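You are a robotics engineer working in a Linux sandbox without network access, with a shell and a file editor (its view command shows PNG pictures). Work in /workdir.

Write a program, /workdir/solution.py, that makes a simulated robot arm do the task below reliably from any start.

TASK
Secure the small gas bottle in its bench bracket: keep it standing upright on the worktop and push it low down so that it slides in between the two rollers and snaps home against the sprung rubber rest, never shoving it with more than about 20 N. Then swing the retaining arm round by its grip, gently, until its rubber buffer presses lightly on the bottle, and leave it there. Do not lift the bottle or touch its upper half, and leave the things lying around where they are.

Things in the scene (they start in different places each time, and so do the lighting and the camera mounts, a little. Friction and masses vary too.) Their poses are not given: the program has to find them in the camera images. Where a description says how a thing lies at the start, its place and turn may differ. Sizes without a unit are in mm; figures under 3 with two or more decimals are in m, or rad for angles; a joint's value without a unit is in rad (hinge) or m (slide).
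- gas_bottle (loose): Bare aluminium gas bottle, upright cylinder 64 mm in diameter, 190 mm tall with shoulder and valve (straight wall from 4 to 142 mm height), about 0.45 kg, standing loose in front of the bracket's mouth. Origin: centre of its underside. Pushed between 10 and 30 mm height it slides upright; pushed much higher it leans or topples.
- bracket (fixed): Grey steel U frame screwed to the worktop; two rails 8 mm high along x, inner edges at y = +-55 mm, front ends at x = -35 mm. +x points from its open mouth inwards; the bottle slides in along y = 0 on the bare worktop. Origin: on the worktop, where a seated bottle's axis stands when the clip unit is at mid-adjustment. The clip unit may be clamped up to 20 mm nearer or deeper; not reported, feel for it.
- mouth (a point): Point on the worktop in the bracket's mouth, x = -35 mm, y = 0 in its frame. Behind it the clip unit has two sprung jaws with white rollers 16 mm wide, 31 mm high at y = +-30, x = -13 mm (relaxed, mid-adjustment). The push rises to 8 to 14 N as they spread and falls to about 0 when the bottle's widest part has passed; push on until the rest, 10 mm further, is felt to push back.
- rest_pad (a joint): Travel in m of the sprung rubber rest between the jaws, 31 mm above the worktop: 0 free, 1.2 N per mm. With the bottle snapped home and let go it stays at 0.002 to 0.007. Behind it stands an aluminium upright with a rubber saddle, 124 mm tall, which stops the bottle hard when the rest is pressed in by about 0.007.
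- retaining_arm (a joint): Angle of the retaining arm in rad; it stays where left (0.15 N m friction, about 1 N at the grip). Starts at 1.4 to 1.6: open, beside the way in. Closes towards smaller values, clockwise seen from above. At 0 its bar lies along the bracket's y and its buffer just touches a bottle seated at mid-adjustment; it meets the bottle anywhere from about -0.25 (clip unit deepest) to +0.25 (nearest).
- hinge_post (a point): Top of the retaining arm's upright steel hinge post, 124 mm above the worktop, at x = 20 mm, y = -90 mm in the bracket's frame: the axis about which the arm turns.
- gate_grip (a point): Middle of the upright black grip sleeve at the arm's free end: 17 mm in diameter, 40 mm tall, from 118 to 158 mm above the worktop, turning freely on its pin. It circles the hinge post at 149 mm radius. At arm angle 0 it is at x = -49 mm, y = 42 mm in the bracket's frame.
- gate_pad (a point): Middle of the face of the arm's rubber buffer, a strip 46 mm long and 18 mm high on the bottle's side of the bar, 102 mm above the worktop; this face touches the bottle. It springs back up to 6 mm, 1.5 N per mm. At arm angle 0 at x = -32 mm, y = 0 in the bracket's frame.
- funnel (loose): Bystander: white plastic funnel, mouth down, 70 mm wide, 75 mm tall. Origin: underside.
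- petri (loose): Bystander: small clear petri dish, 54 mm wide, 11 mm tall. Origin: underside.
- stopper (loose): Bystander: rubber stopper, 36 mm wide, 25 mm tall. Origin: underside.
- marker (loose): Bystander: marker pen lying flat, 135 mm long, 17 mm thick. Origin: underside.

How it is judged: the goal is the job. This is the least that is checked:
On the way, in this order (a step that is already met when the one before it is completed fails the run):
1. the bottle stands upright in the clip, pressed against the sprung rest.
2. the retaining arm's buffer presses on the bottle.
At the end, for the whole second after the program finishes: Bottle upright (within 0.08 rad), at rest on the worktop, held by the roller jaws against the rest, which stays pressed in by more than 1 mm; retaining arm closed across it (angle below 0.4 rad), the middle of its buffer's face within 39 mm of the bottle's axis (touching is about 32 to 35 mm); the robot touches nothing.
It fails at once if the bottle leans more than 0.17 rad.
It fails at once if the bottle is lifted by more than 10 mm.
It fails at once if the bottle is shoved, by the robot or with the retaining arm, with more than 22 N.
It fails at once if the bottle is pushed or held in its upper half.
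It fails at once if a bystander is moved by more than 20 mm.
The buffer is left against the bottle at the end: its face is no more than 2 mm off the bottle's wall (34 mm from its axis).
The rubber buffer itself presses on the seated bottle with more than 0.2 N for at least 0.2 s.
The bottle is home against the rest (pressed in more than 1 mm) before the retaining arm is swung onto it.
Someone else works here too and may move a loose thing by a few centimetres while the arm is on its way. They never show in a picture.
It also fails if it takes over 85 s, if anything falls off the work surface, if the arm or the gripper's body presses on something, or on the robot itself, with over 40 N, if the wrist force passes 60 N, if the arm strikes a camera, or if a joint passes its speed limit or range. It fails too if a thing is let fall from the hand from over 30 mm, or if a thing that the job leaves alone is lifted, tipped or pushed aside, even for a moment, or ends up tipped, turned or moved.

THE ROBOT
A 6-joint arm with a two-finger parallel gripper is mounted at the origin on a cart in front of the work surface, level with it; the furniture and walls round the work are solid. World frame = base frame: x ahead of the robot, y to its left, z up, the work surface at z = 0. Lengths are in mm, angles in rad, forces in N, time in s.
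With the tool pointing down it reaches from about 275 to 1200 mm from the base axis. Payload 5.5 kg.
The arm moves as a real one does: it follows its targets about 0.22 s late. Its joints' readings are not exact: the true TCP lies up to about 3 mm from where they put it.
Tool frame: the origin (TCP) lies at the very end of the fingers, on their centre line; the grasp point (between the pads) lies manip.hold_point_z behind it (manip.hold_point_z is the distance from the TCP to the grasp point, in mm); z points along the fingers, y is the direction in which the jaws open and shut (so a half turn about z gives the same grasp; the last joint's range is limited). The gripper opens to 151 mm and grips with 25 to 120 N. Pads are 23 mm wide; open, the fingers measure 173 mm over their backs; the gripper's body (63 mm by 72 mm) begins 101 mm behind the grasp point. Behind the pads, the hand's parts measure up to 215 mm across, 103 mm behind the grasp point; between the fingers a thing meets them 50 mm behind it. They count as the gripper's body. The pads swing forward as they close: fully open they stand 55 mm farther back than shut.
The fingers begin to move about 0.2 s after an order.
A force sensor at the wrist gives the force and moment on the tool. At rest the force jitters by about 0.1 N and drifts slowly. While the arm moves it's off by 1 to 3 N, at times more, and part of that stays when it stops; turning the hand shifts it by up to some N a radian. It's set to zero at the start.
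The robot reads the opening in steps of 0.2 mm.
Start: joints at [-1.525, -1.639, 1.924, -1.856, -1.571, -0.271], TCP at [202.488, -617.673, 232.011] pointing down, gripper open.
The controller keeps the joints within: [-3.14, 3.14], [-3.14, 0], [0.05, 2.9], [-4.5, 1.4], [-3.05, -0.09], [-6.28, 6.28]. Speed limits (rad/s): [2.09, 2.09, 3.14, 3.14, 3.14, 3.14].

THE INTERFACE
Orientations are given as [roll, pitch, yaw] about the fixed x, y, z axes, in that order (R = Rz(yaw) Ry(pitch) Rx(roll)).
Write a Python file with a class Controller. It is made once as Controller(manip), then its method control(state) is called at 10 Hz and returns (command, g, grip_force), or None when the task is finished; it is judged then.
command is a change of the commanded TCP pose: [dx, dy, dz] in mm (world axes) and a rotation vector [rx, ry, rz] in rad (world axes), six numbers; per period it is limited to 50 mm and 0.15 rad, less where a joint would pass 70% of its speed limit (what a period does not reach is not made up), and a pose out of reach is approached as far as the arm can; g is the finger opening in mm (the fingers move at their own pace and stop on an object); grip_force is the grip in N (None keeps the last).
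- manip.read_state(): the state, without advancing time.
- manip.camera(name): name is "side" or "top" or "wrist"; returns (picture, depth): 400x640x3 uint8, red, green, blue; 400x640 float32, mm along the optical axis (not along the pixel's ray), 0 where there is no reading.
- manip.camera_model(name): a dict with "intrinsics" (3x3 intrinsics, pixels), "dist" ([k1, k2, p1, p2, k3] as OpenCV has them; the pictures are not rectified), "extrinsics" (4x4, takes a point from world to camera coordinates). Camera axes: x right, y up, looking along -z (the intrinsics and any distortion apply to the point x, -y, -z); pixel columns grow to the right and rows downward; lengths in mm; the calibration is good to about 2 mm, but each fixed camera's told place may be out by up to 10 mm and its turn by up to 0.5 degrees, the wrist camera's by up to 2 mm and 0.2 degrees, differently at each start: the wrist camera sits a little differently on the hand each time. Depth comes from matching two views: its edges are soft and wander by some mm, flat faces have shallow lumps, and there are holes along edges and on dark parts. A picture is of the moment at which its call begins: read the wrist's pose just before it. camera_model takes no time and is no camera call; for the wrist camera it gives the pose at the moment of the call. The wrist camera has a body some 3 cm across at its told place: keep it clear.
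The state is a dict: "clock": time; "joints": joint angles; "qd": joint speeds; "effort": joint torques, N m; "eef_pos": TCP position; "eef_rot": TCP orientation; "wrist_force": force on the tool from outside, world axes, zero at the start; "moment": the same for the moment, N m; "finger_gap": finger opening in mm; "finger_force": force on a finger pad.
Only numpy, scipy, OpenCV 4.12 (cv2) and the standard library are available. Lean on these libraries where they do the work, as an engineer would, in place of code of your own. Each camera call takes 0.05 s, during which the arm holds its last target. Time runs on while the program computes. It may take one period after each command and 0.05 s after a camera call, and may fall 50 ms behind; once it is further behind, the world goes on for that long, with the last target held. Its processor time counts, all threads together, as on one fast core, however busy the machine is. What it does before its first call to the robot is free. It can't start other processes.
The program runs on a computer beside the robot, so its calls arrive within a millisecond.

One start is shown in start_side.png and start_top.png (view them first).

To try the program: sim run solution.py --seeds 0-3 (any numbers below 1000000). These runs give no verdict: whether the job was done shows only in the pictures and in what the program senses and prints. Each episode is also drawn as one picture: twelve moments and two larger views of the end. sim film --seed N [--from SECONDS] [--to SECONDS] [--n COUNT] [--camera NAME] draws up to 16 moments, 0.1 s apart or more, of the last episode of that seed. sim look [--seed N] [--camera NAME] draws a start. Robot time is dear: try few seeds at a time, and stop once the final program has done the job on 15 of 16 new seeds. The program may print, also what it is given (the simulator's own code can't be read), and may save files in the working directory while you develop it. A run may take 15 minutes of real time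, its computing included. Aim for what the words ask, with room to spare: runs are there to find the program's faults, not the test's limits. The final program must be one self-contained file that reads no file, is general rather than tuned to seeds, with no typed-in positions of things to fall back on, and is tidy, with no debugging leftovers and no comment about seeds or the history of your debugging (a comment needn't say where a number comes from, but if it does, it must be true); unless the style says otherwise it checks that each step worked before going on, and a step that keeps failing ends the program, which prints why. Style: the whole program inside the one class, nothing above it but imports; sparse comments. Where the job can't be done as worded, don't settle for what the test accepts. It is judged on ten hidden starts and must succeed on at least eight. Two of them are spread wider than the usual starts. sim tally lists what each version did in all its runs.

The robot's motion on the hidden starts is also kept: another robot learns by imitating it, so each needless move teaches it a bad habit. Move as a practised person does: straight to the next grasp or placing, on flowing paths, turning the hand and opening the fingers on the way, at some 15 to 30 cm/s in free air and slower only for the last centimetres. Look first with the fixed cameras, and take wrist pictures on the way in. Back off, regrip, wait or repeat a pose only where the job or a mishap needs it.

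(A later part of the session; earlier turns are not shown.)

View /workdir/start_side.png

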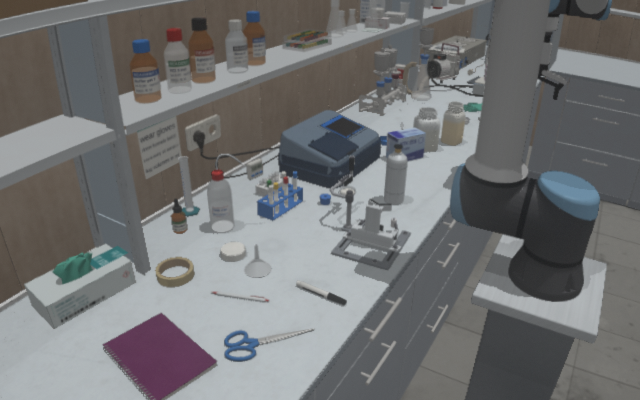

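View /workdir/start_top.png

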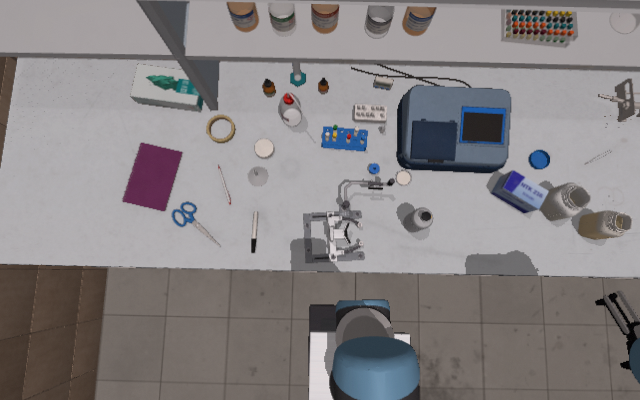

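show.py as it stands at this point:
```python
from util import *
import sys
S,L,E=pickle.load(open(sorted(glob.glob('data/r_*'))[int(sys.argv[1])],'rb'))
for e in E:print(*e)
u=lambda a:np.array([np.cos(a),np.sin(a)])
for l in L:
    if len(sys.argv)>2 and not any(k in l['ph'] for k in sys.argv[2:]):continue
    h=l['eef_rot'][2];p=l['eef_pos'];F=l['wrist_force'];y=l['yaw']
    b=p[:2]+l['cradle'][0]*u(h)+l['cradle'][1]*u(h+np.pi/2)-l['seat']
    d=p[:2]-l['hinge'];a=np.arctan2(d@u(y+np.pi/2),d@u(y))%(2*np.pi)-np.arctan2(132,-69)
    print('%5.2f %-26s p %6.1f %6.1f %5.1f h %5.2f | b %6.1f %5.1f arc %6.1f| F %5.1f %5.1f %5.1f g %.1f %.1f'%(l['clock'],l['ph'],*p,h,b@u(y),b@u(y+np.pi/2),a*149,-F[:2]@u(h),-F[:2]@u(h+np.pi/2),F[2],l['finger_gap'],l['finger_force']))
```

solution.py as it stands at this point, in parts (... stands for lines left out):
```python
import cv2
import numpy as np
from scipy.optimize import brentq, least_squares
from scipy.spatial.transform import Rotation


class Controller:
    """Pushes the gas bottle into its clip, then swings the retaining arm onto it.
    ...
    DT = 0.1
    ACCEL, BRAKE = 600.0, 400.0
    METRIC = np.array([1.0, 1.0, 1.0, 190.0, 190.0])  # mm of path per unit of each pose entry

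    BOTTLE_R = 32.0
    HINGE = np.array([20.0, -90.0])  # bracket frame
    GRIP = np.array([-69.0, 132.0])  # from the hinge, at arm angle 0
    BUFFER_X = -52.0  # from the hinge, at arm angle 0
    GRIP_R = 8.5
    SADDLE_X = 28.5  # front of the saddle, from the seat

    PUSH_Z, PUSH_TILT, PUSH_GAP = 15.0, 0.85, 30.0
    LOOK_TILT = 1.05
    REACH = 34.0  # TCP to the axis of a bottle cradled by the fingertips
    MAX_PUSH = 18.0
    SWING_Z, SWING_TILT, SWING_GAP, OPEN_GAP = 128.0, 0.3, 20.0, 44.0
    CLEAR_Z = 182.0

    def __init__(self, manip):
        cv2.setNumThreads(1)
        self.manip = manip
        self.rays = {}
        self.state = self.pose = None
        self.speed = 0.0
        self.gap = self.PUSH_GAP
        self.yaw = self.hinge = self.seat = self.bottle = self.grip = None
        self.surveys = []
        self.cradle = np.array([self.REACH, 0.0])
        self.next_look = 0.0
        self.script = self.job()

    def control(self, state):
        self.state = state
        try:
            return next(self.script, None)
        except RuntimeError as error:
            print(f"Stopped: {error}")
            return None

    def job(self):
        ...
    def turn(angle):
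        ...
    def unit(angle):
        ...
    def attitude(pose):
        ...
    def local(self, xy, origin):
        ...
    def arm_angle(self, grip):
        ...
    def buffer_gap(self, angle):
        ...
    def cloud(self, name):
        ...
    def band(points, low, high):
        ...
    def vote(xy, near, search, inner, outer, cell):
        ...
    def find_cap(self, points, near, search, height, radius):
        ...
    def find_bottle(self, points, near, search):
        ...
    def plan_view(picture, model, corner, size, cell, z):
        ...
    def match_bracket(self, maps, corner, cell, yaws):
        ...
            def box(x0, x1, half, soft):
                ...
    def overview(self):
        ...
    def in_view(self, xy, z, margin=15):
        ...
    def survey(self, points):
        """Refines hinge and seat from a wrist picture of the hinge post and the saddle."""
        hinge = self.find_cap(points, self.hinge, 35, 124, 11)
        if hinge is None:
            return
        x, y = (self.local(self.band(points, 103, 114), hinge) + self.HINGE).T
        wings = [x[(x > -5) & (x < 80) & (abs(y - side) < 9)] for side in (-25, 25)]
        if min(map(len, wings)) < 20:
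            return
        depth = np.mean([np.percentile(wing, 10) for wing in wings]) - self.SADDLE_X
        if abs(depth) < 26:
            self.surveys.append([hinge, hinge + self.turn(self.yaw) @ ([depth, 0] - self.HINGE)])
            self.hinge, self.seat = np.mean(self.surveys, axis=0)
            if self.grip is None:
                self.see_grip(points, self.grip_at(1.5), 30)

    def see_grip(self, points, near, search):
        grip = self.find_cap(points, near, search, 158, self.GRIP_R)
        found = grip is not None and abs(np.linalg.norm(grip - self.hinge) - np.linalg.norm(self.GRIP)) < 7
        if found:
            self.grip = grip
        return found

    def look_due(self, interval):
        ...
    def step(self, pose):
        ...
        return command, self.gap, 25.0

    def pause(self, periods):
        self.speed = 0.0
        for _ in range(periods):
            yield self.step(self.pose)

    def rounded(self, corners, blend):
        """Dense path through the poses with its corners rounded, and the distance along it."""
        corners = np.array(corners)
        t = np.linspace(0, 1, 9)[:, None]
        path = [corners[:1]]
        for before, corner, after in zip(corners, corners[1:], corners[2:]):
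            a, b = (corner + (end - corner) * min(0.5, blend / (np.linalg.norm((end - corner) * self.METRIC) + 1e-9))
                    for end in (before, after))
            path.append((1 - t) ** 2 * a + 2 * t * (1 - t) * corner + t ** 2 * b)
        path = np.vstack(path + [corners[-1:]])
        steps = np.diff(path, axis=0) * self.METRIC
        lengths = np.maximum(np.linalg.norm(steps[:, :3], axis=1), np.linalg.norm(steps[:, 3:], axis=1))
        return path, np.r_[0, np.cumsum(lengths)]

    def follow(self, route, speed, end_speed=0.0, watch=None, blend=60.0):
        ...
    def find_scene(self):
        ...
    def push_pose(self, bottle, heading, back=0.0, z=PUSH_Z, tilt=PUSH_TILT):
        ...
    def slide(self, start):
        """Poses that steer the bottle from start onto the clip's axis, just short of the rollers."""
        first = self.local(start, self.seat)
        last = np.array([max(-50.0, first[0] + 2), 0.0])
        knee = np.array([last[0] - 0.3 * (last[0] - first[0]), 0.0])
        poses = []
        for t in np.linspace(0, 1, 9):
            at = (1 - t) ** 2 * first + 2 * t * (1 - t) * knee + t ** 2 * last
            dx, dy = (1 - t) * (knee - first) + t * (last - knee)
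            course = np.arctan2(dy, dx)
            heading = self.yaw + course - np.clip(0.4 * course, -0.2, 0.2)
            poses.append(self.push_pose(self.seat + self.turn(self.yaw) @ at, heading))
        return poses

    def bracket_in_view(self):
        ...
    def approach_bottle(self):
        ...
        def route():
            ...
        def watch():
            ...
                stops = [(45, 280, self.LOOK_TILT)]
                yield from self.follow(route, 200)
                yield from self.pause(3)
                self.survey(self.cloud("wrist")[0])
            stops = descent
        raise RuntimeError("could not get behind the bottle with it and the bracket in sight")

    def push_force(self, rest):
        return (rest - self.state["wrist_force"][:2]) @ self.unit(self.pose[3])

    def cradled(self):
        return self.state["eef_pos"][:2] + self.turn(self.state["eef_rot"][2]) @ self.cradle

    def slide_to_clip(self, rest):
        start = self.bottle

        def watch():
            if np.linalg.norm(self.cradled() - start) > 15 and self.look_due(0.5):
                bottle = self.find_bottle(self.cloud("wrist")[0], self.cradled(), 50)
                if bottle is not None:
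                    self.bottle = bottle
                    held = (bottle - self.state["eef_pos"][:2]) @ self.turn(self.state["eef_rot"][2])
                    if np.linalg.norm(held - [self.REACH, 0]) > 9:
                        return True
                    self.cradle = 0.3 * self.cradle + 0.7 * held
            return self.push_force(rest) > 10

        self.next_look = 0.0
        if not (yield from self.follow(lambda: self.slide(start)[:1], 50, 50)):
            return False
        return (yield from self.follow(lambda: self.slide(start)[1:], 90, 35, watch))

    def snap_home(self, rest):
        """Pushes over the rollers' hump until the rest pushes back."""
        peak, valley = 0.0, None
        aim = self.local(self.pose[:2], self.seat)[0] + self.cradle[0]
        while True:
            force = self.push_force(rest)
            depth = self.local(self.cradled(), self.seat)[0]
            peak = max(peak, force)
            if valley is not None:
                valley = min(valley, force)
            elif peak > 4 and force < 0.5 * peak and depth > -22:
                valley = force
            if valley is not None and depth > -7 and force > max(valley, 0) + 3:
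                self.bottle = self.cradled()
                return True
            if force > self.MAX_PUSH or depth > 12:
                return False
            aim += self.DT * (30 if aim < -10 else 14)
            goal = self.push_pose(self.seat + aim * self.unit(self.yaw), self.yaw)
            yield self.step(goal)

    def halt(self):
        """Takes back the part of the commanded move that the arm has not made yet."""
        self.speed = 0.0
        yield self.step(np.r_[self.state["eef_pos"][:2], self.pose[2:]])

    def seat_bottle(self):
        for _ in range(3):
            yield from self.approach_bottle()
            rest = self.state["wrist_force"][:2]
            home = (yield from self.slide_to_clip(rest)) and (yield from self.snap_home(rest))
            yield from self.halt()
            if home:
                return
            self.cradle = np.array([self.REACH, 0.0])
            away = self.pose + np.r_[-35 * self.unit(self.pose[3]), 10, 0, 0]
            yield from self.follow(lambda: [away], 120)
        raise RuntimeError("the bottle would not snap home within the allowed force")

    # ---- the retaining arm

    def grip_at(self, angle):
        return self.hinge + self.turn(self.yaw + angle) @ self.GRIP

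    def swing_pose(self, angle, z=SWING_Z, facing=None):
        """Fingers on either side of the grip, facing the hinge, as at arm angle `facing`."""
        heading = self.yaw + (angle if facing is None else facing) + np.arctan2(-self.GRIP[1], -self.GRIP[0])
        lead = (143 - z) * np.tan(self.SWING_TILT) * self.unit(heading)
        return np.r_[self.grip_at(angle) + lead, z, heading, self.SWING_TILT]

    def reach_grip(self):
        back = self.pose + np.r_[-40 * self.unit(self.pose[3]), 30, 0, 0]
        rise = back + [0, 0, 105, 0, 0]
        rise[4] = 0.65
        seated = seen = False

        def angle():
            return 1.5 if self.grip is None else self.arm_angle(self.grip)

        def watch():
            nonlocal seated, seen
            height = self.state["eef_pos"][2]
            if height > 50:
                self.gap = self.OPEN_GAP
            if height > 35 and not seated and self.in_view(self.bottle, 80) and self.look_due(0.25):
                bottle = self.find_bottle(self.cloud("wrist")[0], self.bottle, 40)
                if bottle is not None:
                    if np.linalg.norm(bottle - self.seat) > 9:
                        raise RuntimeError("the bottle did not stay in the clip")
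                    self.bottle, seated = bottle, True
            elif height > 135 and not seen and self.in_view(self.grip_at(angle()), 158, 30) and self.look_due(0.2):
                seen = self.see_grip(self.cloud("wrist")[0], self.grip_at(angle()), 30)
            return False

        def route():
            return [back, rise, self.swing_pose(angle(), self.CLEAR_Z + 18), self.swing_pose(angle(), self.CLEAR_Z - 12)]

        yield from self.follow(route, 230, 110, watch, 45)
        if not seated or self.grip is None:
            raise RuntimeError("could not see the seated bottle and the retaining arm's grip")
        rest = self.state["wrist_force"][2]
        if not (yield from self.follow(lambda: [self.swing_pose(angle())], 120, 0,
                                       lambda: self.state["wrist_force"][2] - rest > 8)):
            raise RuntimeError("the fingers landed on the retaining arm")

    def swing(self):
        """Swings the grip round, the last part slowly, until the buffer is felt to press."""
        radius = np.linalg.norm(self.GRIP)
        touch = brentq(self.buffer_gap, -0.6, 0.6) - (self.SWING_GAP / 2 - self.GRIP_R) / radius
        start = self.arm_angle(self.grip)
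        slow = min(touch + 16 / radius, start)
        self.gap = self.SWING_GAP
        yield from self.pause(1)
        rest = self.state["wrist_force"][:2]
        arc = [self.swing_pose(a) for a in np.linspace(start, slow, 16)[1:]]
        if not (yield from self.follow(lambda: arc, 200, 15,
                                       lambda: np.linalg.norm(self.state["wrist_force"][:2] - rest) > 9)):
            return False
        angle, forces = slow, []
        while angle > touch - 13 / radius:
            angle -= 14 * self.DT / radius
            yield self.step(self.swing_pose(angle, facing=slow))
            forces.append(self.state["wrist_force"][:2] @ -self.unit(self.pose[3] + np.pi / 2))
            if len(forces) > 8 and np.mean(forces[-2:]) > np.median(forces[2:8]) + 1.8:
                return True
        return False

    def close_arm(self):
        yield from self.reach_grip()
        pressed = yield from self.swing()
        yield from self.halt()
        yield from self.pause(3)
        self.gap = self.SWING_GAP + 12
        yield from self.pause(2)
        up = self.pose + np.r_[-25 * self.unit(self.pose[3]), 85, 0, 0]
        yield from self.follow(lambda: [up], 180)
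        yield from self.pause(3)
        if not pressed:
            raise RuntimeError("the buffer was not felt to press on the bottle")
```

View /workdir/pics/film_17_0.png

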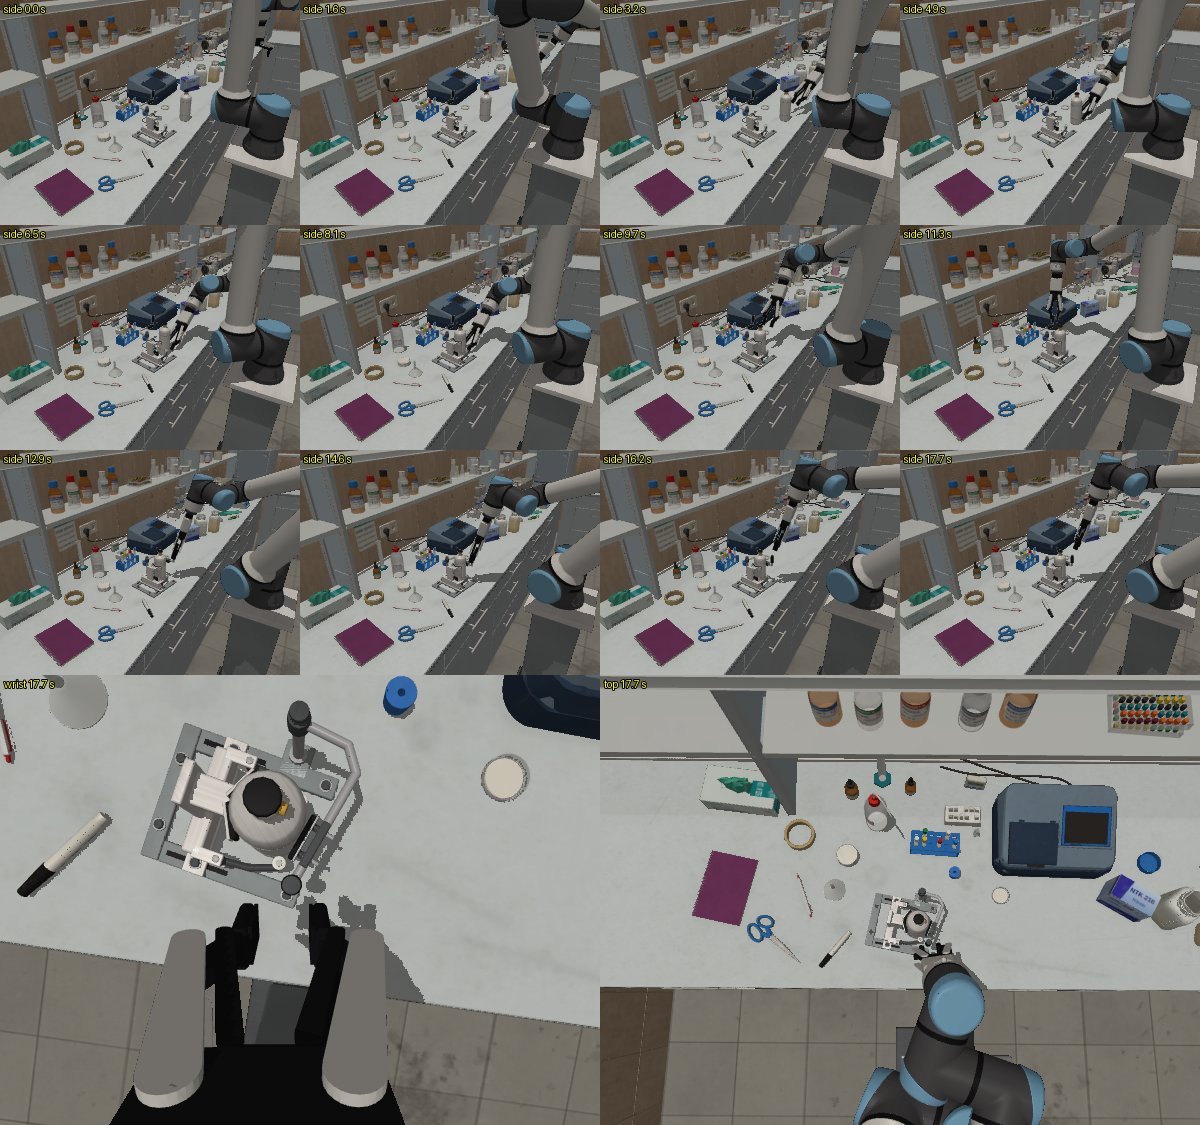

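```bash
cd /workdir; python3 - <<'E'
s=open('solution.py').read()
def rep(a,b):
    global s
    assert s.count(a)==1,a
    s=s.replace(a,b)
rep("15.0, 0.85, 30.0","17.0, 0.85, 30.0")
rep("REACH = 34.0","REACH = 32.5")
rep("    MAX_PUSH = 18.0\n","    MAX_PUSH = 16.0  # over and above the sliding friction\n    CLIP_TRAVEL = 43.0  # from the first touch of the rollers to the hard stop\n")
rep("20.0, 44.0","20.0, 38.0")
rep("SADDLE_X = 28.5","SADDLE_X = 26.0")
rep("import cv2\n","from collections import deque\n\nimport cv2\n")
rep("        self.next_look = 0.0\n        self.script","        self.next_look = 0.0\n        self.forces = deque(maxlen=9)\n        self.script")
rep("        self.state = state\n","        self.state = state\n        self.forces.append(state[\"wrist_force\"])\n")
rep('''        last = np.array([max(-50.0, first[0] + 2), 0.0])
''','''        if first[0] > -60 and abs(first[1]) < 8:
            return [self.push_pose(start, self.yaw)]
        last = np.array([max(-48.0, first[0] + 10), 0.0])
''')
rep('''            if self.grip is None:
                self.see_grip(points, self.grip_at(1.5), 30)

    def see_grip(self, points, near, search):
        grip = self.find_cap(points, near, search, 158, self.GRIP_R)
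        found = grip is not None and abs(np.linalg.norm(grip - self.hinge) - np.linalg.norm(self.GRIP)) < 7
        if found:
            self.grip = grip
        return found
''','''            self.see_arm(points, self.hinge, self.grip_at(1.5))

    def see_arm(self, points, hinge, near):
        """Updates hinge and grip if the grip is seen at the right distance from the hinge."""
        grip = self.find_cap(points, near, 30, 158, self.GRIP_R)
        if hinge is None or grip is None or abs(np.linalg.norm(grip - hinge) - np.linalg.norm(self.GRIP)) > 7:
            return False
        self.hinge, self.grip = hinge, grip
        return True

    def inspect(self, near):
        """Close look at the retaining arm and the seated bottle; True if the arm was made out."""
        points = self.cloud("wrist")[0]
        self.see_seated(points)
        return self.see_arm(points, self.find_cap(points, self.hinge, 15, 124, 11), near)

    def see_seated(self, points):
        bottle = self.find_bottle(points, self.seat, 40)
        if bottle is None:
            return False
        if np.linalg.norm(bottle - self.seat) > 9:
            raise RuntimeError("the bottle did not stay in the clip")
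        self.bottle = bottle
        return True
''')
a=s.index('    def push_force')
s=s[:a]+'''    def cradled(self):
        return self.state["eef_pos"][:2] + self.turn(self.state["eef_rot"][2]) @ self.cradle

    def slide_to_clip(self):
        """Steers the bottle to the rollers; False if it leaves the fingertips or is blocked."""
        start, felt = self.bottle, self.gauge()

        def watch():
            if np.linalg.norm(self.cradled() - start) > 10 and self.look_due(0.6):
                bottle = self.find_bottle(self.cloud("wrist")[0], self.cradled(), 50)
                if bottle is not None:
                    self.bottle = bottle
                    held = (bottle - self.state["eef_pos"][:2]) @ self.turn(self.state["eef_rot"][2])
                    if np.linalg.norm(held - [self.REACH, 0]) > 9:
                        return True
                    self.cradle = 0.3 * self.cradle + 0.7 * held
            return -felt()[:2] @ self.unit(self.pose[3]) > 10

        self.next_look = 0.0
        yield from self.follow(lambda: self.slide(start)[:1], 50, 50)
        return (yield from self.follow(lambda: self.slide(start), 110, 35, watch))

    def snap_home(self):
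        """Pushes over the rollers' hump, then creeps on until the rest pushes back."""
        felt, axis = self.gauge(), self.unit(self.yaw)
        aim = (self.pose[:2] - self.seat) @ axis + self.cradle[0]
        stop, touched, passed = 0.0, False, False
        while True:
            self.bottle = self.cradled()
            force, depth = -felt()[:2] @ axis, (self.bottle - self.seat) @ axis
            if not touched and force > 3 and -50 < depth < -25:
                stop, touched = depth - 2 + self.CLIP_TRAVEL, True
            passed = passed or depth > stop - 8 or (depth > stop - 22 and force < 1)
            if passed and depth > stop - 12 and force > 2:
                self.seat = self.bottle - 2 * axis
                return True
            if force > self.MAX_PUSH or depth > stop + 12:
                return False
            aim += self.DT * np.clip(4 * (stop - 3 - aim), 8, 30)
            yield self.step(self.push_pose(self.seat + aim * axis, self.yaw))

    def seat_bottle(self):
        for _ in range(3):
            yield from self.approach_bottle()
            home = (yield from self.slide_to_clip()) and (yield from self.snap_home())
            yield from self.halt(-3 * self.unit(self.pose[3]))
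            if home:
                return
            self.cradle = np.array([self.REACH, 0.0])
            away = self.pose + np.r_[-35 * self.unit(self.pose[3]), 10, 0, 0]
            yield from self.follow(lambda: [away], 120)
        raise RuntimeError("the bottle would not snap home within the allowed force")

    # ---- the retaining arm

    def grip_at(self, angle):
        return self.hinge + self.turn(self.yaw + angle) @ self.GRIP

    def swing_pose(self, angle, z=SWING_Z):
        """Fingers on either side of the grip, facing the hinge; z moves the pose along the fingers."""
        heading = self.yaw + angle + np.arctan2(-self.GRIP[1], -self.GRIP[0])
        lead = (143 - z) * np.tan(self.SWING_TILT) * self.unit(heading)
        return np.r_[self.grip_at(angle) + lead, z, heading, self.SWING_TILT]

    def cross_to_grip(self):
        """Backs out of the clip and rises over the grip, checking bottle and arm on the way."""
        back = self.pose + np.r_[-38 * self.unit(self.pose[3]), 30, 0, 0]
        rise = back + [0, 0, 105, 0, -0.2]
        seated = seen = False

        def angle():
            return 1.5 if self.grip is None else self.arm_angle(self.grip)

        def watch():
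            nonlocal seated, seen
            height, grip = self.state["eef_pos"][2], self.grip_at(angle())
            if height > 50:
                self.gap = self.OPEN_GAP
            if height > 35 and not seated and self.in_view(self.bottle, 80) and self.look_due(0.25):
                seated = self.see_seated(self.cloud("wrist")[0])
            elif height > 160 and not seen and self.in_view(grip, 158, 30) and self.in_view(self.hinge, 124):
                seen = self.look_due(0.2) and self.inspect(grip)
            return False

        def route():
            return [back, rise, self.swing_pose(angle(), 200), self.swing_pose(angle(), 172)]

        yield from self.follow(route, 230, 110, watch, 45)
        if not seated or self.grip is None:
            raise RuntimeError("could not see the seated bottle and the retaining arm's grip")

    def take_grip(self):
        angle, felt = self.arm_angle(self.grip), self.gauge()
        route = [self.swing_pose(angle, min(self.pose[2], 172)), self.swing_pose(angle)]
        return (yield from self.follow(lambda: route, 120, 0, lambda: felt()[2] > 8))

    def swing(self):
        """Swings the grip round, the last part slowly, until the buffer is felt to press.

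        The fingers leave the sleeve some play, so that it rolls on one pad and the hinge takes no load.
        """
        radius = np.linalg.norm(self.GRIP)
        touch = brentq(self.buffer_gap, -0.6, 0.6) - (self.SWING_GAP / 2 - self.GRIP_R) / radius
        start = self.arm_angle(self.grip)
        angle = min(touch + 6 / radius, start)
        arc = [self.swing_pose(a) for a in np.linspace(start, angle, 16)[1:]]
        felt, drag = self.gauge(), []

        def watch():
            drag.append(self.state["finger_force"])
            return np.linalg.norm(felt()[:2]) > 9

        self.gap = self.SWING_GAP
        if not (yield from self.follow(lambda: arc, 180, 12, watch)):
            return False
        limit = max(np.median(drag), 0.5) + 0.7
        while angle > touch - 14 / radius:
            angle -= 12 * self.DT / radius
            yield self.step(self.swing_pose(angle))
            if self.state["finger_force"] > limit:
                return angle < touch + 5 / radius
        return False

    def let_go(self):
        """Eases off before opening, so that the buffer does not flick the arm back, and lifts clear."""
        ease = 0.6 * self.unit(self.pose[3] - np.pi / 2)
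        yield from self.halt(ease)
        for i in range(4):
            self.gap = self.OPEN_GAP if i else self.gap
            yield self.step(self.pose + np.r_[ease, 0, 0, 0])
        up = self.pose + np.r_[-25 * self.unit(self.pose[3]), 80, 0, 0]
        yield from self.follow(lambda: [up], 180)

    def close_arm(self):
        yield from self.cross_to_grip()
        for _ in range(3):
            pressed = (yield from self.take_grip()) and (yield from self.swing())
            left_at = self.state["eef_pos"][:2]
            yield from self.let_go()
            if not self.inspect(left_at):
                if pressed:
                    return
                raise RuntimeError("lost sight of the retaining arm before its buffer was felt to press")
            if pressed and self.buffer_gap(self.arm_angle(self.grip)) < 2.5:
                return
        raise RuntimeError("the buffer would not stay against the bottle")
'''
rep('''    def rounded(self''','''    def halt(self, shift):
        """Takes back the part of the commanded move that the arm has not made yet."""
        self.speed = 0.0
        yield self.step(np.r_[self.state["eef_pos"][:2] + shift, self.pose[2:]])

    def gauge(self):
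        """A function giving the wrist force, zeroed on the last second's readings."""
        zero = np.median(self.forces, axis=0)
        return lambda: self.state["wrist_force"] - zero

    def rounded(self''')
rep("    CLEAR_Z = 182.0\n","")
open('solution.py','w').write(s)
E
cat >> tail.py <<'E'
    def inspect(s,*a):
        r=super().inspect(*a); s.note('inspect',r*1,s.arm_angle(s.grip),s.buffer_gap(s.arm_angle(s.grip)),np.linalg.norm(s.grip-s.hinge),s.local(s.bottle,s.hinge)+s.HINGE); return r
E
cat solution.py tail.py > dev.py; sim run dev.py --seeds 1-4; for i in 4 3 2 1; do python3 show.py -$i snap halt; done | cut -c1-140
```

```text
seed 1: ran (15.72 s, 0.07 s of it while the program computed)
  peaks (forces smoothed over 0.04 s; joint_speed as a share of its limit): {'wrist_N': 9.22, 'joint_speed': 0.47}
  printed:
    Bottle seated and retaining arm closed on it.
seed 2: ran (15.42 s, 0.07 s of it while the program computed)
  peaks (forces smoothed over 0.04 s; joint_speed as a share of its limit): {'wrist_N': 9.21, 'joint_speed': 0.51}
  printed:
    Bottle seated and retaining arm closed on it.
seed 3: ran (15.65 s)
  peaks (forces smoothed over 0.04 s; joint_speed as a share of its limit): {'wrist_N': 10.08, 'joint_speed': 0.5}
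  printed:
    Bottle seated and retaining arm closed on it.
seed 4: ran (16.05 s)
  peaks (forces smoothed over 0.04 s; joint_speed as a share of its limit): {'wrist_N': 9.67, 'joint_speed': 0.46}
  printed:
    Bottle seated and retaining arm closed on it.
seed 1 drawn, picture: /workdir/pics/film_21_1.png
seed 2 drawn, picture: /workdir/pics/film_21_2.png
seed 3 drawn, picture: /workdir/pics/film_21_3.png
seed 4 drawn, picture: /workdir/pics/film_21_4.png
4 run
1.85 bottle [458.93, 9.28] [225.21, 213.14] 221.59
2.2 bottle [457.47, 9.63] [210.06, 95.78] 221.27
2.55 cap124 [544.0, 211.6]
2.55 cap158 [611.74, 79.96]
2.55 survey [[544.0, 211.6], [454.69, 195.49]]
2.55 bottle [456.89, 9.94] [153.4, 23.29] 219.85
2.7 cap124 [544.37, 211.24]
2.7 cap158 [612.96, 79.76]
2.7 survey [[544.37, 211.24], [455.11, 194.24]]
2.7 bottle [456.85, 9.7] [123.46, 7.76] 214.47
2.85 bottle [457.06, 9.61] [101.73, 1.91] 200.62
3.2 bottle [457.31, 9.67] [80.28, 0.1] 140.54
3.55 bottle [457.64, 9.34] [71.23, -0.2] 66.1
4.4 bottle [458.4, 21.48] [33.72, -0.38] 17.09
5.05 bottle [459.02, 84.99] [33.68, -0.52] 17.05
8.4 bottle [453.96, 197.37] [61.37, 0.83] 43.67
9.15 bottle [453.43, 198.68] [104.56, 36.26] 164.12
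9.15 cap124 [544.1, 214.62]
9.15 cap158 [610.9, 83.12]
9.15 inspect 1 1.51 110.47 147.5 [8.62, 1.34]
14.3 bottle [452.42, 199.05] [74.85, 26.95] 197.42
14.3 cap124 [541.07, 216.23]
14.3 cap158 [436.04, 182.88]
14.3 inspect 0 1.51 111.49 147.5 [9.03, 2.34]
 5.50 snap_home                  p  459.1   95.1  17.0 h  1.61 | b  -66.2  -0.0 arc   60.7| F   1.5  -0.4   0.9 g 30.0 0.7
 5.60 snap_home                  p  458.9  103.8  17.0 h  1.61 | b  -57.5  -0.1 arc   54.9| F   1.1  -0.1   1.2 g 30.0 0.7
 5.70 snap_home                  p  458.7  110.1  17.0 h  1.62 | b  -51.3  -0.1 arc   50.4| F   0.8  -0.4   1.6 g 30.0 0.7
 5.80 snap_home                  p  458.6  114.7  17.0 h  1.62 | b  -46.7  -0.1 arc   46.9| F   1.6  -0.2   1.0 g 30.0 0.7
 5.90 snap_home                  p  458.4  118.3  17.0 h  1.62 | b  -43.0  -0.1 arc   43.9| F   1.4  -0.7   1.1 g 30.0 0.7
 6.00 snap_home                  p  458.3  121.6  17.0 h  1.62 | b  -39.8  -0.1 arc   41.1| F   1.6  -0.7   1.1 g 30.0 0.7
 6.10 snap_home                  p  458.3  124.4  17.1 h  1.62 | b  -36.9  -0.3 arc   38.7| F   7.4  -1.6   3.0 g 30.0 3.1
 6.20 snap_home                  p  458.2  127.2  17.0 h  1.62 | b  -34.2  -0.3 arc   36.3| F   9.7  -2.4   3.8 g 30.0 4.1
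 6.30 snap_home                  p  458.1  130.2  17.1 h  1.62 | b  -31.1  -0.4 arc   33.5| F   8.3  -1.1   3.1 g 30.0 3.9
 6.40 snap_home                  p  458.1  133.1  17.1 h  1.62 | b  -28.2  -0.5 arc   30.7| F   9.3  -0.3   2.8 g 30.0 4.4
 6.50 snap_home                  p  457.9  136.2  17.1 h  1.62 | b  -25.1  -0.5 arc   27.6| F   7.0  -1.6   2.7 g 30.0 3.1
 6.60 snap_home                  p  457.5  139.4  17.1 h  1.62 | b  -21.9  -0.3 arc   24.0| F   6.4  -2.0   3.3 g 30.0 2.8
 6.70 snap_home                  p  457.3  142.6  17.1 h  1.62 | b  -18.8  -0.2 arc   20.6| F   2.2  -0.2   1.6 g 30.0 1.2
 6.80 snap_home                  p  457.1  145.7  17.0 h  1.62 | b  -15.6  -0.2 arc   17.1| F   1.9   0.5  -0.1 g 30.0 0.7
 6.90 snap_home                  p  457.0  148.7  17.0 h  1.62 | b  -12.6  -0.2 arc   13.7| F   1.7   0.6  -0.1 g 30.0 0.6
 7.00 snap_home                  p  456.7  151.9  17.0 h  1.62 | b   -9.5  -0.0 arc    9.8| F   0.4  -0.0  -0.2 g 30.0 0.0
 7.10 snap_home                  p  456.5  154.8  17.0 h  1.62 | b   -6.5  -0.0 arc    6.2| F   0.1   0.0  -0.3 g 30.0 0.0
 7.20 snap_home                  p  456.3  157.2  17.0 h  1.62 | b   -4.1   0.0 arc    3.1| F   0.2  -0.2  -0.3 g 30.0 0.0
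 7.30 snap_home                  p  456.2  159.0  17.0 h  1.62 | b   -2.3   0.0 arc    0.8| F   0.3  -0.3  -0.4 g 30.0 0.0
 7.40 snap_home                  p  456.2  160.3  17.0 h  1.62 | b   -1.0   0.0 arc   -0.9| F   0.2  -0.4  -0.5 g 30.0 0.0
 7.50 snap_home                  p  456.1  161.4  17.0 h  1.62 | b    0.1   0.0 arc   -2.2| F   0.3  -0.1  -0.3 g 30.0 0.0
 7.60 snap_home                  p  456.1  162.3  17.0 h  1.62 | b    0.9   0.0 arc   -3.4| F   0.8  -0.2  -0.2 g 30.0 0.2
 7.70 snap_home                  p  456.1  163.0  17.0 h  1.62 | b    1.7  -0.0 arc   -4.3| F   2.7  -0.7  -0.1 g 30.0 1.2
 7.80 halt                       p  456.1  163.7  17.0 h  1.62 | b    2.0  -0.0 arc   -5.3| F   4.0  -0.9  -0.1 g 30.0 1.7
13.00 let_go/halt                p  412.0  156.7 128.1 h  0.41 | b  -24.9  13.3 arc  -17.6| F   0.2   2.9  -0.5 g 20.0 1.4
1.93 bottle [489.68, -12.04] [203.77, 222.94] 221.26
2.27 bottle [488.65, -12.74] [194.97, 104.54] 221.58
2.62 cap124 [636.66, 170.2]
2.62 cap158 [665.63, 23.98]
2.62 survey [[636.66, 170.2], [546.15, 174.38]]
2.62 bottle [487.52, -12.05] [141.89, 28.82] 218.85
2.77 cap124 [636.42, 171.66]
2.77 cap158 [666.08, 23.7]
2.77 survey [[636.42, 171.66], [545.58, 173.83]]
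2.77 bottle [487.44, -12.51] [113.69, 12.07] 208.7
2.92 bottle [487.36, -12.71] [94.72, 5.54] 190.03
3.27 bottle [487.99, -12.87] [78.28, 1.34] 125.99
3.62 bottle [488.14, -13.28] [68.95, 0.6] 53.86
4.38 bottle [492.24, -2.35] [33.4, 1.24] 17.08
5.03 bottle [517.04, 56.2] [33.47, 1.19] 16.97
8.47 bottle [545.34, 177.36] [61.58, 3.37] 43.61
9.22 bottle [544.53, 178.34] [105.89, 39.81] 164.72
9.22 cap124 [636.48, 172.2]
9.22 cap158 [666.1, 27.66]
9.22 inspect 1 1.45 110.07 147.54 [11.23, 1.73]
14.38 bottle [544.1, 180.1] [75.23, 28.36] 197.42
14.38 cap124 [633.1, 175.17]
14.38 cap158 [489.76, 145.46]
14.38 inspect 1 -0.12 0.38 146.38 [10.5, -1.38]
 5.58 snap_home                  p  527.8   74.8  17.0 h  1.35 | b  -67.5   0.9 arc   60.2| F   0.2   0.2   0.6 g 30.0 0.5
 5.67 snap_home                  p  530.7   83.6  17.1 h  1.37 | b  -58.4   0.2 arc   55.2| F  -0.1   0.1   0.3 g 30.0 0.5
 5.78 snap_home                  p  532.7   90.1  17.1 h  1.38 | b  -51.7  -0.2 arc   50.9| F   0.1  -0.3   0.3 g 30.0 0.5
 5.88 snap_home                  p  533.8   94.7  17.0 h  1.39 | b  -46.9  -0.4 arc   47.5| F   0.6  -0.4   0.5 g 30.0 0.5
 5.97 snap_home                  p  534.6   98.5  17.0 h  1.40 | b  -43.1  -0.4 arc   44.4| F   0.9  -0.9   0.4 g 30.0 0.5
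 6.08 snap_home                  p  535.2  101.7  17.0 h  1.40 | b  -39.8  -0.5 arc   41.6| F   1.8  -0.5   1.1 g 30.0 0.9
 6.17 snap_home                  p  535.7  104.7  16.9 h  1.40 | b  -36.8  -0.4 arc   39.0| F   7.3  -3.1   2.4 g 30.0 3.8
 6.28 snap_home                  p  536.2  107.5  16.9 h  1.40 | b  -33.9  -0.5 arc   36.4| F   7.4  -3.4   2.7 g 30.0 4.2
 6.38 snap_home                  p  536.8  110.5  17.0 h  1.40 | b  -30.9  -0.6 arc   33.5| F   7.0  -2.4   1.9 g 30.0 4.0
 6.47 snap_home                  p  537.3  113.4  17.0 h  1.40 | b  -27.9  -0.7 arc   30.7| F   8.4  -1.4   1.7 g 30.0 4.5
 6.58 snap_home                  p  537.8  116.4  17.0 h  1.40 | b  -24.9  -0.6 arc   27.6| F   6.9  -2.6   1.9 g 30.0 3.8
 6.67 snap_home                  p  538.1  119.5  16.9 h  1.40 | b  -21.7  -0.4 arc   24.1| F   5.0  -3.0   1.9 g 30.0 2.6
 6.78 snap_home                  p  538.6  122.7  17.0 h  1.40 | b  -18.6  -0.4 arc   20.6| F   0.7  -0.6   0.5 g 30.0 0.5
 6.88 snap_home                  p  539.2  125.6  17.0 h  1.40 | b  -15.5  -0.5 arc   17.2| F   1.1  -0.2   0.7 g 30.0 0.7
 6.97 snap_home                  p  539.7  128.6  17.0 h  1.40 | b  -12.5  -0.5 arc   13.7| F   1.0  -0.7   0.8 g 30.0 0.7
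 7.08 snap_home                  p  540.1  131.6  17.0 h  1.40 | b   -9.5  -0.4 arc   10.0| F  -0.4  -0.5   0.6 g 30.0 0.0
 7.17 snap_home                  p  540.5  134.6  17.0 h  1.40 | b   -6.5  -0.4 arc    6.3| F  -0.6  -0.8   0.1 g 30.0 0.0
 7.28 snap_home                  p  540.9  137.0  17.0 h  1.40 | b   -4.0  -0.4 arc    3.2| F  -0.1  -0.3   0.0 g 30.0 0.0
 7.38 snap_home                  p  541.2  138.8  17.0 h  1.40 | b   -2.2  -0.4 arc    0.8| F  -0.3  -0.6   0.3 g 30.0 0.0
 7.47 snap_home                  p  541.4  140.1  17.0 h  1.40 | b   -0.9  -0.4 arc   -1.0| F  -0.4  -0.5   0.5 g 30.0 0.0
 7.58 snap_home                  p  541.6  141.1  17.0 h  1.40 | b    0.2  -0.4 arc   -2.3| F  -0.3  -0.6   0.3 g 30.0 0.0
 7.67 snap_home                  p  541.7  142.0  17.0 h  1.40 | b    1.1  -0.4 arc   -3.5| F   0.3  -0.2   0.2 g 30.0 0.2
 7.78 snap_home                  p  541.9  142.8  17.0 h  1.40 | b    1.8  -0.4 arc   -4.5| F   2.0  -0.5   0.6 g 30.0 1.1
 7.88 halt                       p  542.1  143.4  17.0 h  1.40 | b    2.0   0.0 arc   -5.4| F   4.8  -0.7   0.6 g 30.0 2.5
13.07 let_go/halt                p  494.2  147.4 127.9 h  0.16 | b  -23.5  15.9 arc  -21.9| F  -0.2   1.9  -1.3 g 20.0 1.3
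2.15 bottle [519.54, 4.2] [241.98, 77.16] 221.77
2.5 bottle [519.25, 4.74] [178.83, 3.37] 221.71
2.65 cap124 [573.24, 190.97]
2.65 cap158 [640.15, 56.73]
2.65 survey [[573.24, 190.97], [483.79, 179.26]]
2.65 bottle [518.19, 5.34] [149.18, -7.19] 220.94
2.8 cap124 [571.17, 188.99]
2.8 cap158 [640.24, 58.67]
2.8 survey [[571.17, 188.99], [481.71, 177.54]]
2.8 bottle [518.13, 5.75] [124.98, -9.89] 218.49
3.15 bottle [518.02, 6.4] [88.75, -2.53] 174.89
3.5 bottle [518.22, 5.98] [75.94, -0.1] 99.86
3.85 bottle [518.51, 5.87] [63.23, -0.18] 35.92
4.5 bottle [515.67, 18.95] [35.11, -1.2] 17.14
5.15 bottle [496.74, 78.45] [35.11, -1.22] 17.1
8.6 bottle [483.1, 180.93] [61.72, -1.09] 43.67
9.35 bottle [482.03, 181.3] [105.44, 34.78] 163.96
9.35 cap124 [571.38, 191.75]
9.35 cap158 [638.31, 61.12]
9.35 inspect 1 1.5 109.26 146.78 [15.16, -0.18]
14.7 bottle [481.84, 182.1] [77.53, 25.36] 197.42
14.7 cap124 [568.24, 192.61]
14.7 cap158 [432.08, 139.58]
14.7 inspect 1 -0.17 0.05 146.12 [14.91, -3.11]
 5.60 snap_home                  p  490.0   84.3  17.1 h  1.67 | b  -59.5  -1.1 arc   54.5| F  -0.1   0.9   1.0 g 30.0 0.5
 5.70 snap_home                  p  488.2   90.4  17.0 h  1.65 | b  -53.3  -0.4 arc   48.6| F   0.9   0.7   1.6 g 30.0 0.5
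 5.80 snap_home                  p  487.5   94.5  17.1 h  1.64 | b  -49.2  -0.3 arc   44.9| F   1.0   0.8   1.6 g 30.0 0.6
 5.90 snap_home                  p  487.0   97.9  17.1 h  1.64 | b  -45.7  -0.1 arc   41.7| F   1.2   0.3   1.2 g 30.0 0.6
 6.00 snap_home                  p  486.7  101.0  17.0 h  1.63 | b  -42.6  -0.1 arc   38.9| F   1.3   0.6   1.0 g 30.0 0.6
 6.10 snap_home                  p  486.4  104.1  17.1 h  1.63 | b  -39.5  -0.1 arc   36.1| F   1.5   0.1   1.4 g 30.0 1.0
 6.20 snap_home                  p  486.3  106.9  17.0 h  1.63 | b  -36.7  -0.1 arc   33.5| F   6.2  -0.5   2.8 g 30.0 3.3
 6.30 snap_home                  p  486.4  109.6  17.1 h  1.63 | b  -34.0  -0.4 arc   31.1| F   7.6  -0.4   2.5 g 30.0 3.6
 6.40 snap_home                  p  486.1  112.6  17.1 h  1.63 | b  -31.0  -0.3 arc   27.9| F   7.7  -0.8   2.6 g 30.0 3.7
 6.50 snap_home                  p  485.9  115.6  17.1 h  1.63 | b  -28.0  -0.3 arc   24.9| F   8.5  -1.4   2.8 g 30.0 4.2
 6.60 snap_home                  p  485.8  118.6  17.1 h  1.63 | b  -25.0  -0.4 arc   21.8| F   6.5  -0.3   2.5 g 30.0 3.4
 6.70 snap_home                  p  485.6  121.7  17.1 h  1.63 | b  -21.9  -0.4 arc   18.4| F   5.3   1.2   1.4 g 30.0 2.4
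 6.80 snap_home                  p  485.2  124.9  17.1 h  1.63 | b  -18.6  -0.2 arc   14.5| F   0.9  -0.4   0.6 g 30.0 0.7
 6.90 snap_home                  p  484.8  128.1  17.0 h  1.63 | b  -15.5  -0.0 arc   10.7| F   1.2   0.1   0.8 g 30.0 0.7
 7.00 snap_home                  p  484.6  131.1  17.0 h  1.63 | b  -12.4   0.0 arc    7.1| F   1.5  -0.1   0.7 g 30.0 0.7
 7.10 snap_home                  p  484.4  134.2  17.0 h  1.63 | b   -9.4  -0.0 arc    3.3| F   0.1   0.6  -0.1 g 30.0 0.0
 7.20 snap_home                  p  484.2  137.1  17.0 h  1.63 | b   -6.4  -0.0 arc   -0.4| F  -0.1   0.7  -0.1 g 30.0 0.0
 7.30 snap_home                  p  484.1  139.5  17.0 h  1.63 | b   -4.0  -0.0 arc   -3.6| F  -0.1   1.2   0.2 g 30.0 0.0
 7.40 snap_home                  p  483.9  141.4  17.0 h  1.63 | b   -2.1   0.0 arc   -6.1| F  -0.2   0.8   0.0 g 30.0 0.0
 7.50 snap_home                  p  483.9  142.7  17.0 h  1.63 | b   -0.8   0.0 arc   -7.9| F  -0.1   0.5  -0.0 g 30.0 0.0
 7.60 snap_home                  p  483.8  143.7  17.0 h  1.63 | b    0.2   0.0 arc   -9.3| F  -0.2   0.8   0.1 g 30.0 0.0
 7.70 snap_home                  p  483.7  144.6  17.0 h  1.63 | b    1.1   0.0 arc  -10.5| F   0.1   0.8  -0.1 g 30.0 0.1
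 7.80 snap_home                  p  483.8  145.4  17.0 h  1.63 | b    1.9  -0.0 arc  -11.5| F   1.5   1.1  -0.1 g 30.0 0.7
 7.90 snap_home                  p  483.8  146.1  17.0 h  1.63 | b    2.6  -0.1 arc  -12.5| F   2.0   1.2  -0.1 g 30.0 1.0
 8.00 halt                       p  483.8  146.8  17.0 h  1.63 | b    2.0   0.0 arc  -13.4| F   3.9   1.0  -0.1 g 30.0 1.8
13.40 let_go/halt                p  435.4  143.3 128.0 h  0.34 | b  -24.8  15.8 arc  -30.1| F  -0.3   2.8  -0.6 g 20.0 1.3
1.93 bottle [467.33, -54.38] [201.12, 156.66] 220.97
2.27 bottle [466.37, -53.35] [169.21, 56.54] 220.58
2.42 cap124 [569.58, 156.7]
2.42 cap158 [640.81, 26.97]
2.42 survey [[569.58, 156.7], [483.08, 117.17]]
2.42 bottle [466.82, -52.42] [145.25, 28.14] 219.55
2.58 cap124 [568.69, 156.4]
2.58 cap158 [641.62, 26.79]
2.58 survey [[568.69, 156.4], [482.17, 117.08]]
2.58 bottle [466.64, -52.19] [121.42, 12.04] 214.17
2.92 bottle [467.28, -51.97] [86.04, 0.56] 166.92
3.27 bottle [467.85, -52.22] [74.89, -0.59] 92.13
3.62 bottle [468.21, -52.32] [61.34, -0.7] 31.95
4.28 bottle [472.64, -42.11] [32.33, -1.5] 17.06
4.92 bottle [484.75, 20.46] [32.43, -1.36] 17.02
8.28 bottle [482.12, 120.98] [58.75, -0.77] 43.7
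9.03 bottle [481.96, 122.12] [98.17, 36.55] 164.4
9.03 cap124 [570.35, 161.2]
9.03 cap158 [642.98, 28.83]
9.03 inspect 1 1.49 109.16 150.98 [-10.1, 1.84]
14.07 bottle [480.17, 122.61] [70.29, 29.17] 197.37
14.07 cap124 [566.11, 161.54]
14.07 cap158 [454.04, 67.63]
14.07 inspect 1 0.12 0.37 146.21 [-10.19, -0.62]
 5.28 snap_home                  p  487.3   20.9  17.0 h  1.60 | b  -64.0   1.4 arc   66.6| F   0.5   0.2   0.7 g 30.0 0.5
 5.38 snap_home                  p  488.4   28.6  17.1 h  1.63 | b  -56.3   0.5 arc   63.6| F   0.0   0.0  -0.0 g 30.0 0.5
 5.47 snap_home                  p  488.9   34.2  17.0 h  1.65 | b  -50.7   0.1 arc   61.0| F   1.0   0.2   0.2 g 30.0 0.5
 5.58 snap_home                  p  489.0   38.5  17.0 h  1.66 | b  -46.5  -0.1 arc   58.6| F   0.5  -0.3   0.6 g 30.0 0.5
 5.67 snap_home                  p  488.8   42.0  17.0 h  1.67 | b  -42.9  -0.1 arc   56.3| F   1.2   0.0   0.3 g 30.0 0.5
 5.78 snap_home                  p  488.6   45.2  17.0 h  1.67 | b  -39.7  -0.1 arc   54.1| F   1.3  -0.2   0.9 g 30.0 0.5
 5.88 snap_home                  p  488.3   48.3  17.0 h  1.67 | b  -36.6  -0.1 arc   51.9| F   2.2   0.2   0.7 g 30.0 0.9
 5.97 snap_home                  p  488.4   50.8  17.0 h  1.67 | b  -34.1  -0.4 arc   50.2| F   8.5   0.3   1.4 g 30.0 3.8
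 6.08 snap_home                  p  488.2   53.7  17.1 h  1.67 | b  -31.2  -0.4 arc   48.1| F   6.0  -0.4   1.2 g 30.0 2.7
 6.17 snap_home                  p  487.8   56.7  17.1 h  1.67 | b  -28.2  -0.4 arc   45.6| F   7.2   0.0   1.3 g 30.0 3.3
 6.28 snap_home                  p  487.6   59.6  17.1 h  1.67 | b  -25.3  -0.5 arc   43.2| F   9.2  -0.2   1.3 g 30.0 3.8
 6.38 snap_home                  p  487.4   62.5  17.1 h  1.67 | b  -22.4  -0.5 arc   40.8| F   8.6   0.2   1.2 g 30.0 3.9
 6.47 snap_home                  p  486.9   65.8  17.1 h  1.67 | b  -19.1  -0.4 arc   37.8| F   2.8   0.8   0.8 g 30.0 1.3
 6.58 snap_home                  p  486.3   69.2  17.1 h  1.67 | b  -15.7  -0.2 arc   34.4| F   1.5   0.4   0.0 g 30.0 0.7
 6.67 snap_home                  p  486.0   72.2  17.0 h  1.67 | b  -12.6  -0.1 arc   31.5| F   1.5   0.1   0.2 g 30.0 0.7
 6.78 snap_home                  p  485.7   75.2  17.0 h  1.67 | b   -9.6  -0.2 arc   28.6| F   1.3   0.5   0.4 g 30.0 0.7
 6.88 snap_home                  p  485.4   78.2  17.0 h  1.67 | b   -6.6  -0.1 arc   25.5| F   0.2  -0.0   0.7 g 30.0 0.0
 6.97 snap_home                  p  485.0   81.2  17.0 h  1.67 | b   -3.6  -0.0 arc   22.2| F   0.1  -0.5  -0.0 g 30.0 0.0
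 7.08 snap_home                  p  484.7   83.6  17.0 h  1.67 | b   -1.2   0.0 arc   19.6| F  -0.1  -0.2  -0.1 g 30.0 0.0
 7.17 snap_home                  p  484.5   85.3  17.0 h  1.67 | b    0.6   0.0 arc   17.6| F  -0.2  -0.1   0.1 g 30.0 0.0
 7.28 snap_home                  p  484.4   86.6  17.0 h  1.67 | b    1.9   0.0 arc   16.2| F   0.3  -0.4   0.5 g 30.0 0.0
 7.38 snap_home                  p  484.3   87.6  17.0 h  1.67 | b    2.9   0.0 arc   15.0| F   0.1  -0.3   0.1 g 30.0 0.1
 7.47 snap_home                  p  484.3   88.4  17.0 h  1.67 | b    3.7  -0.1 arc   14.2| F   1.7  -0.4   0.2 g 30.0 0.8
 7.58 snap_home                  p  484.2   89.2  17.0 h  1.67 | b    4.5  -0.1 arc   13.3| F   2.6  -0.5   0.3 g 30.0 1.2
 7.67 halt                       p  484.2   89.9  17.0 h  1.67 | b    2.0  -0.0 arc   12.5| F   3.6  -0.8   0.3 g 30.0 1.7
12.78 let_go/halt                p  456.3   72.9 128.3 h  0.66 | b  -28.5   2.5 arc   11.6| F  -0.3   2.5   0.7 g 20.0 1.4
```

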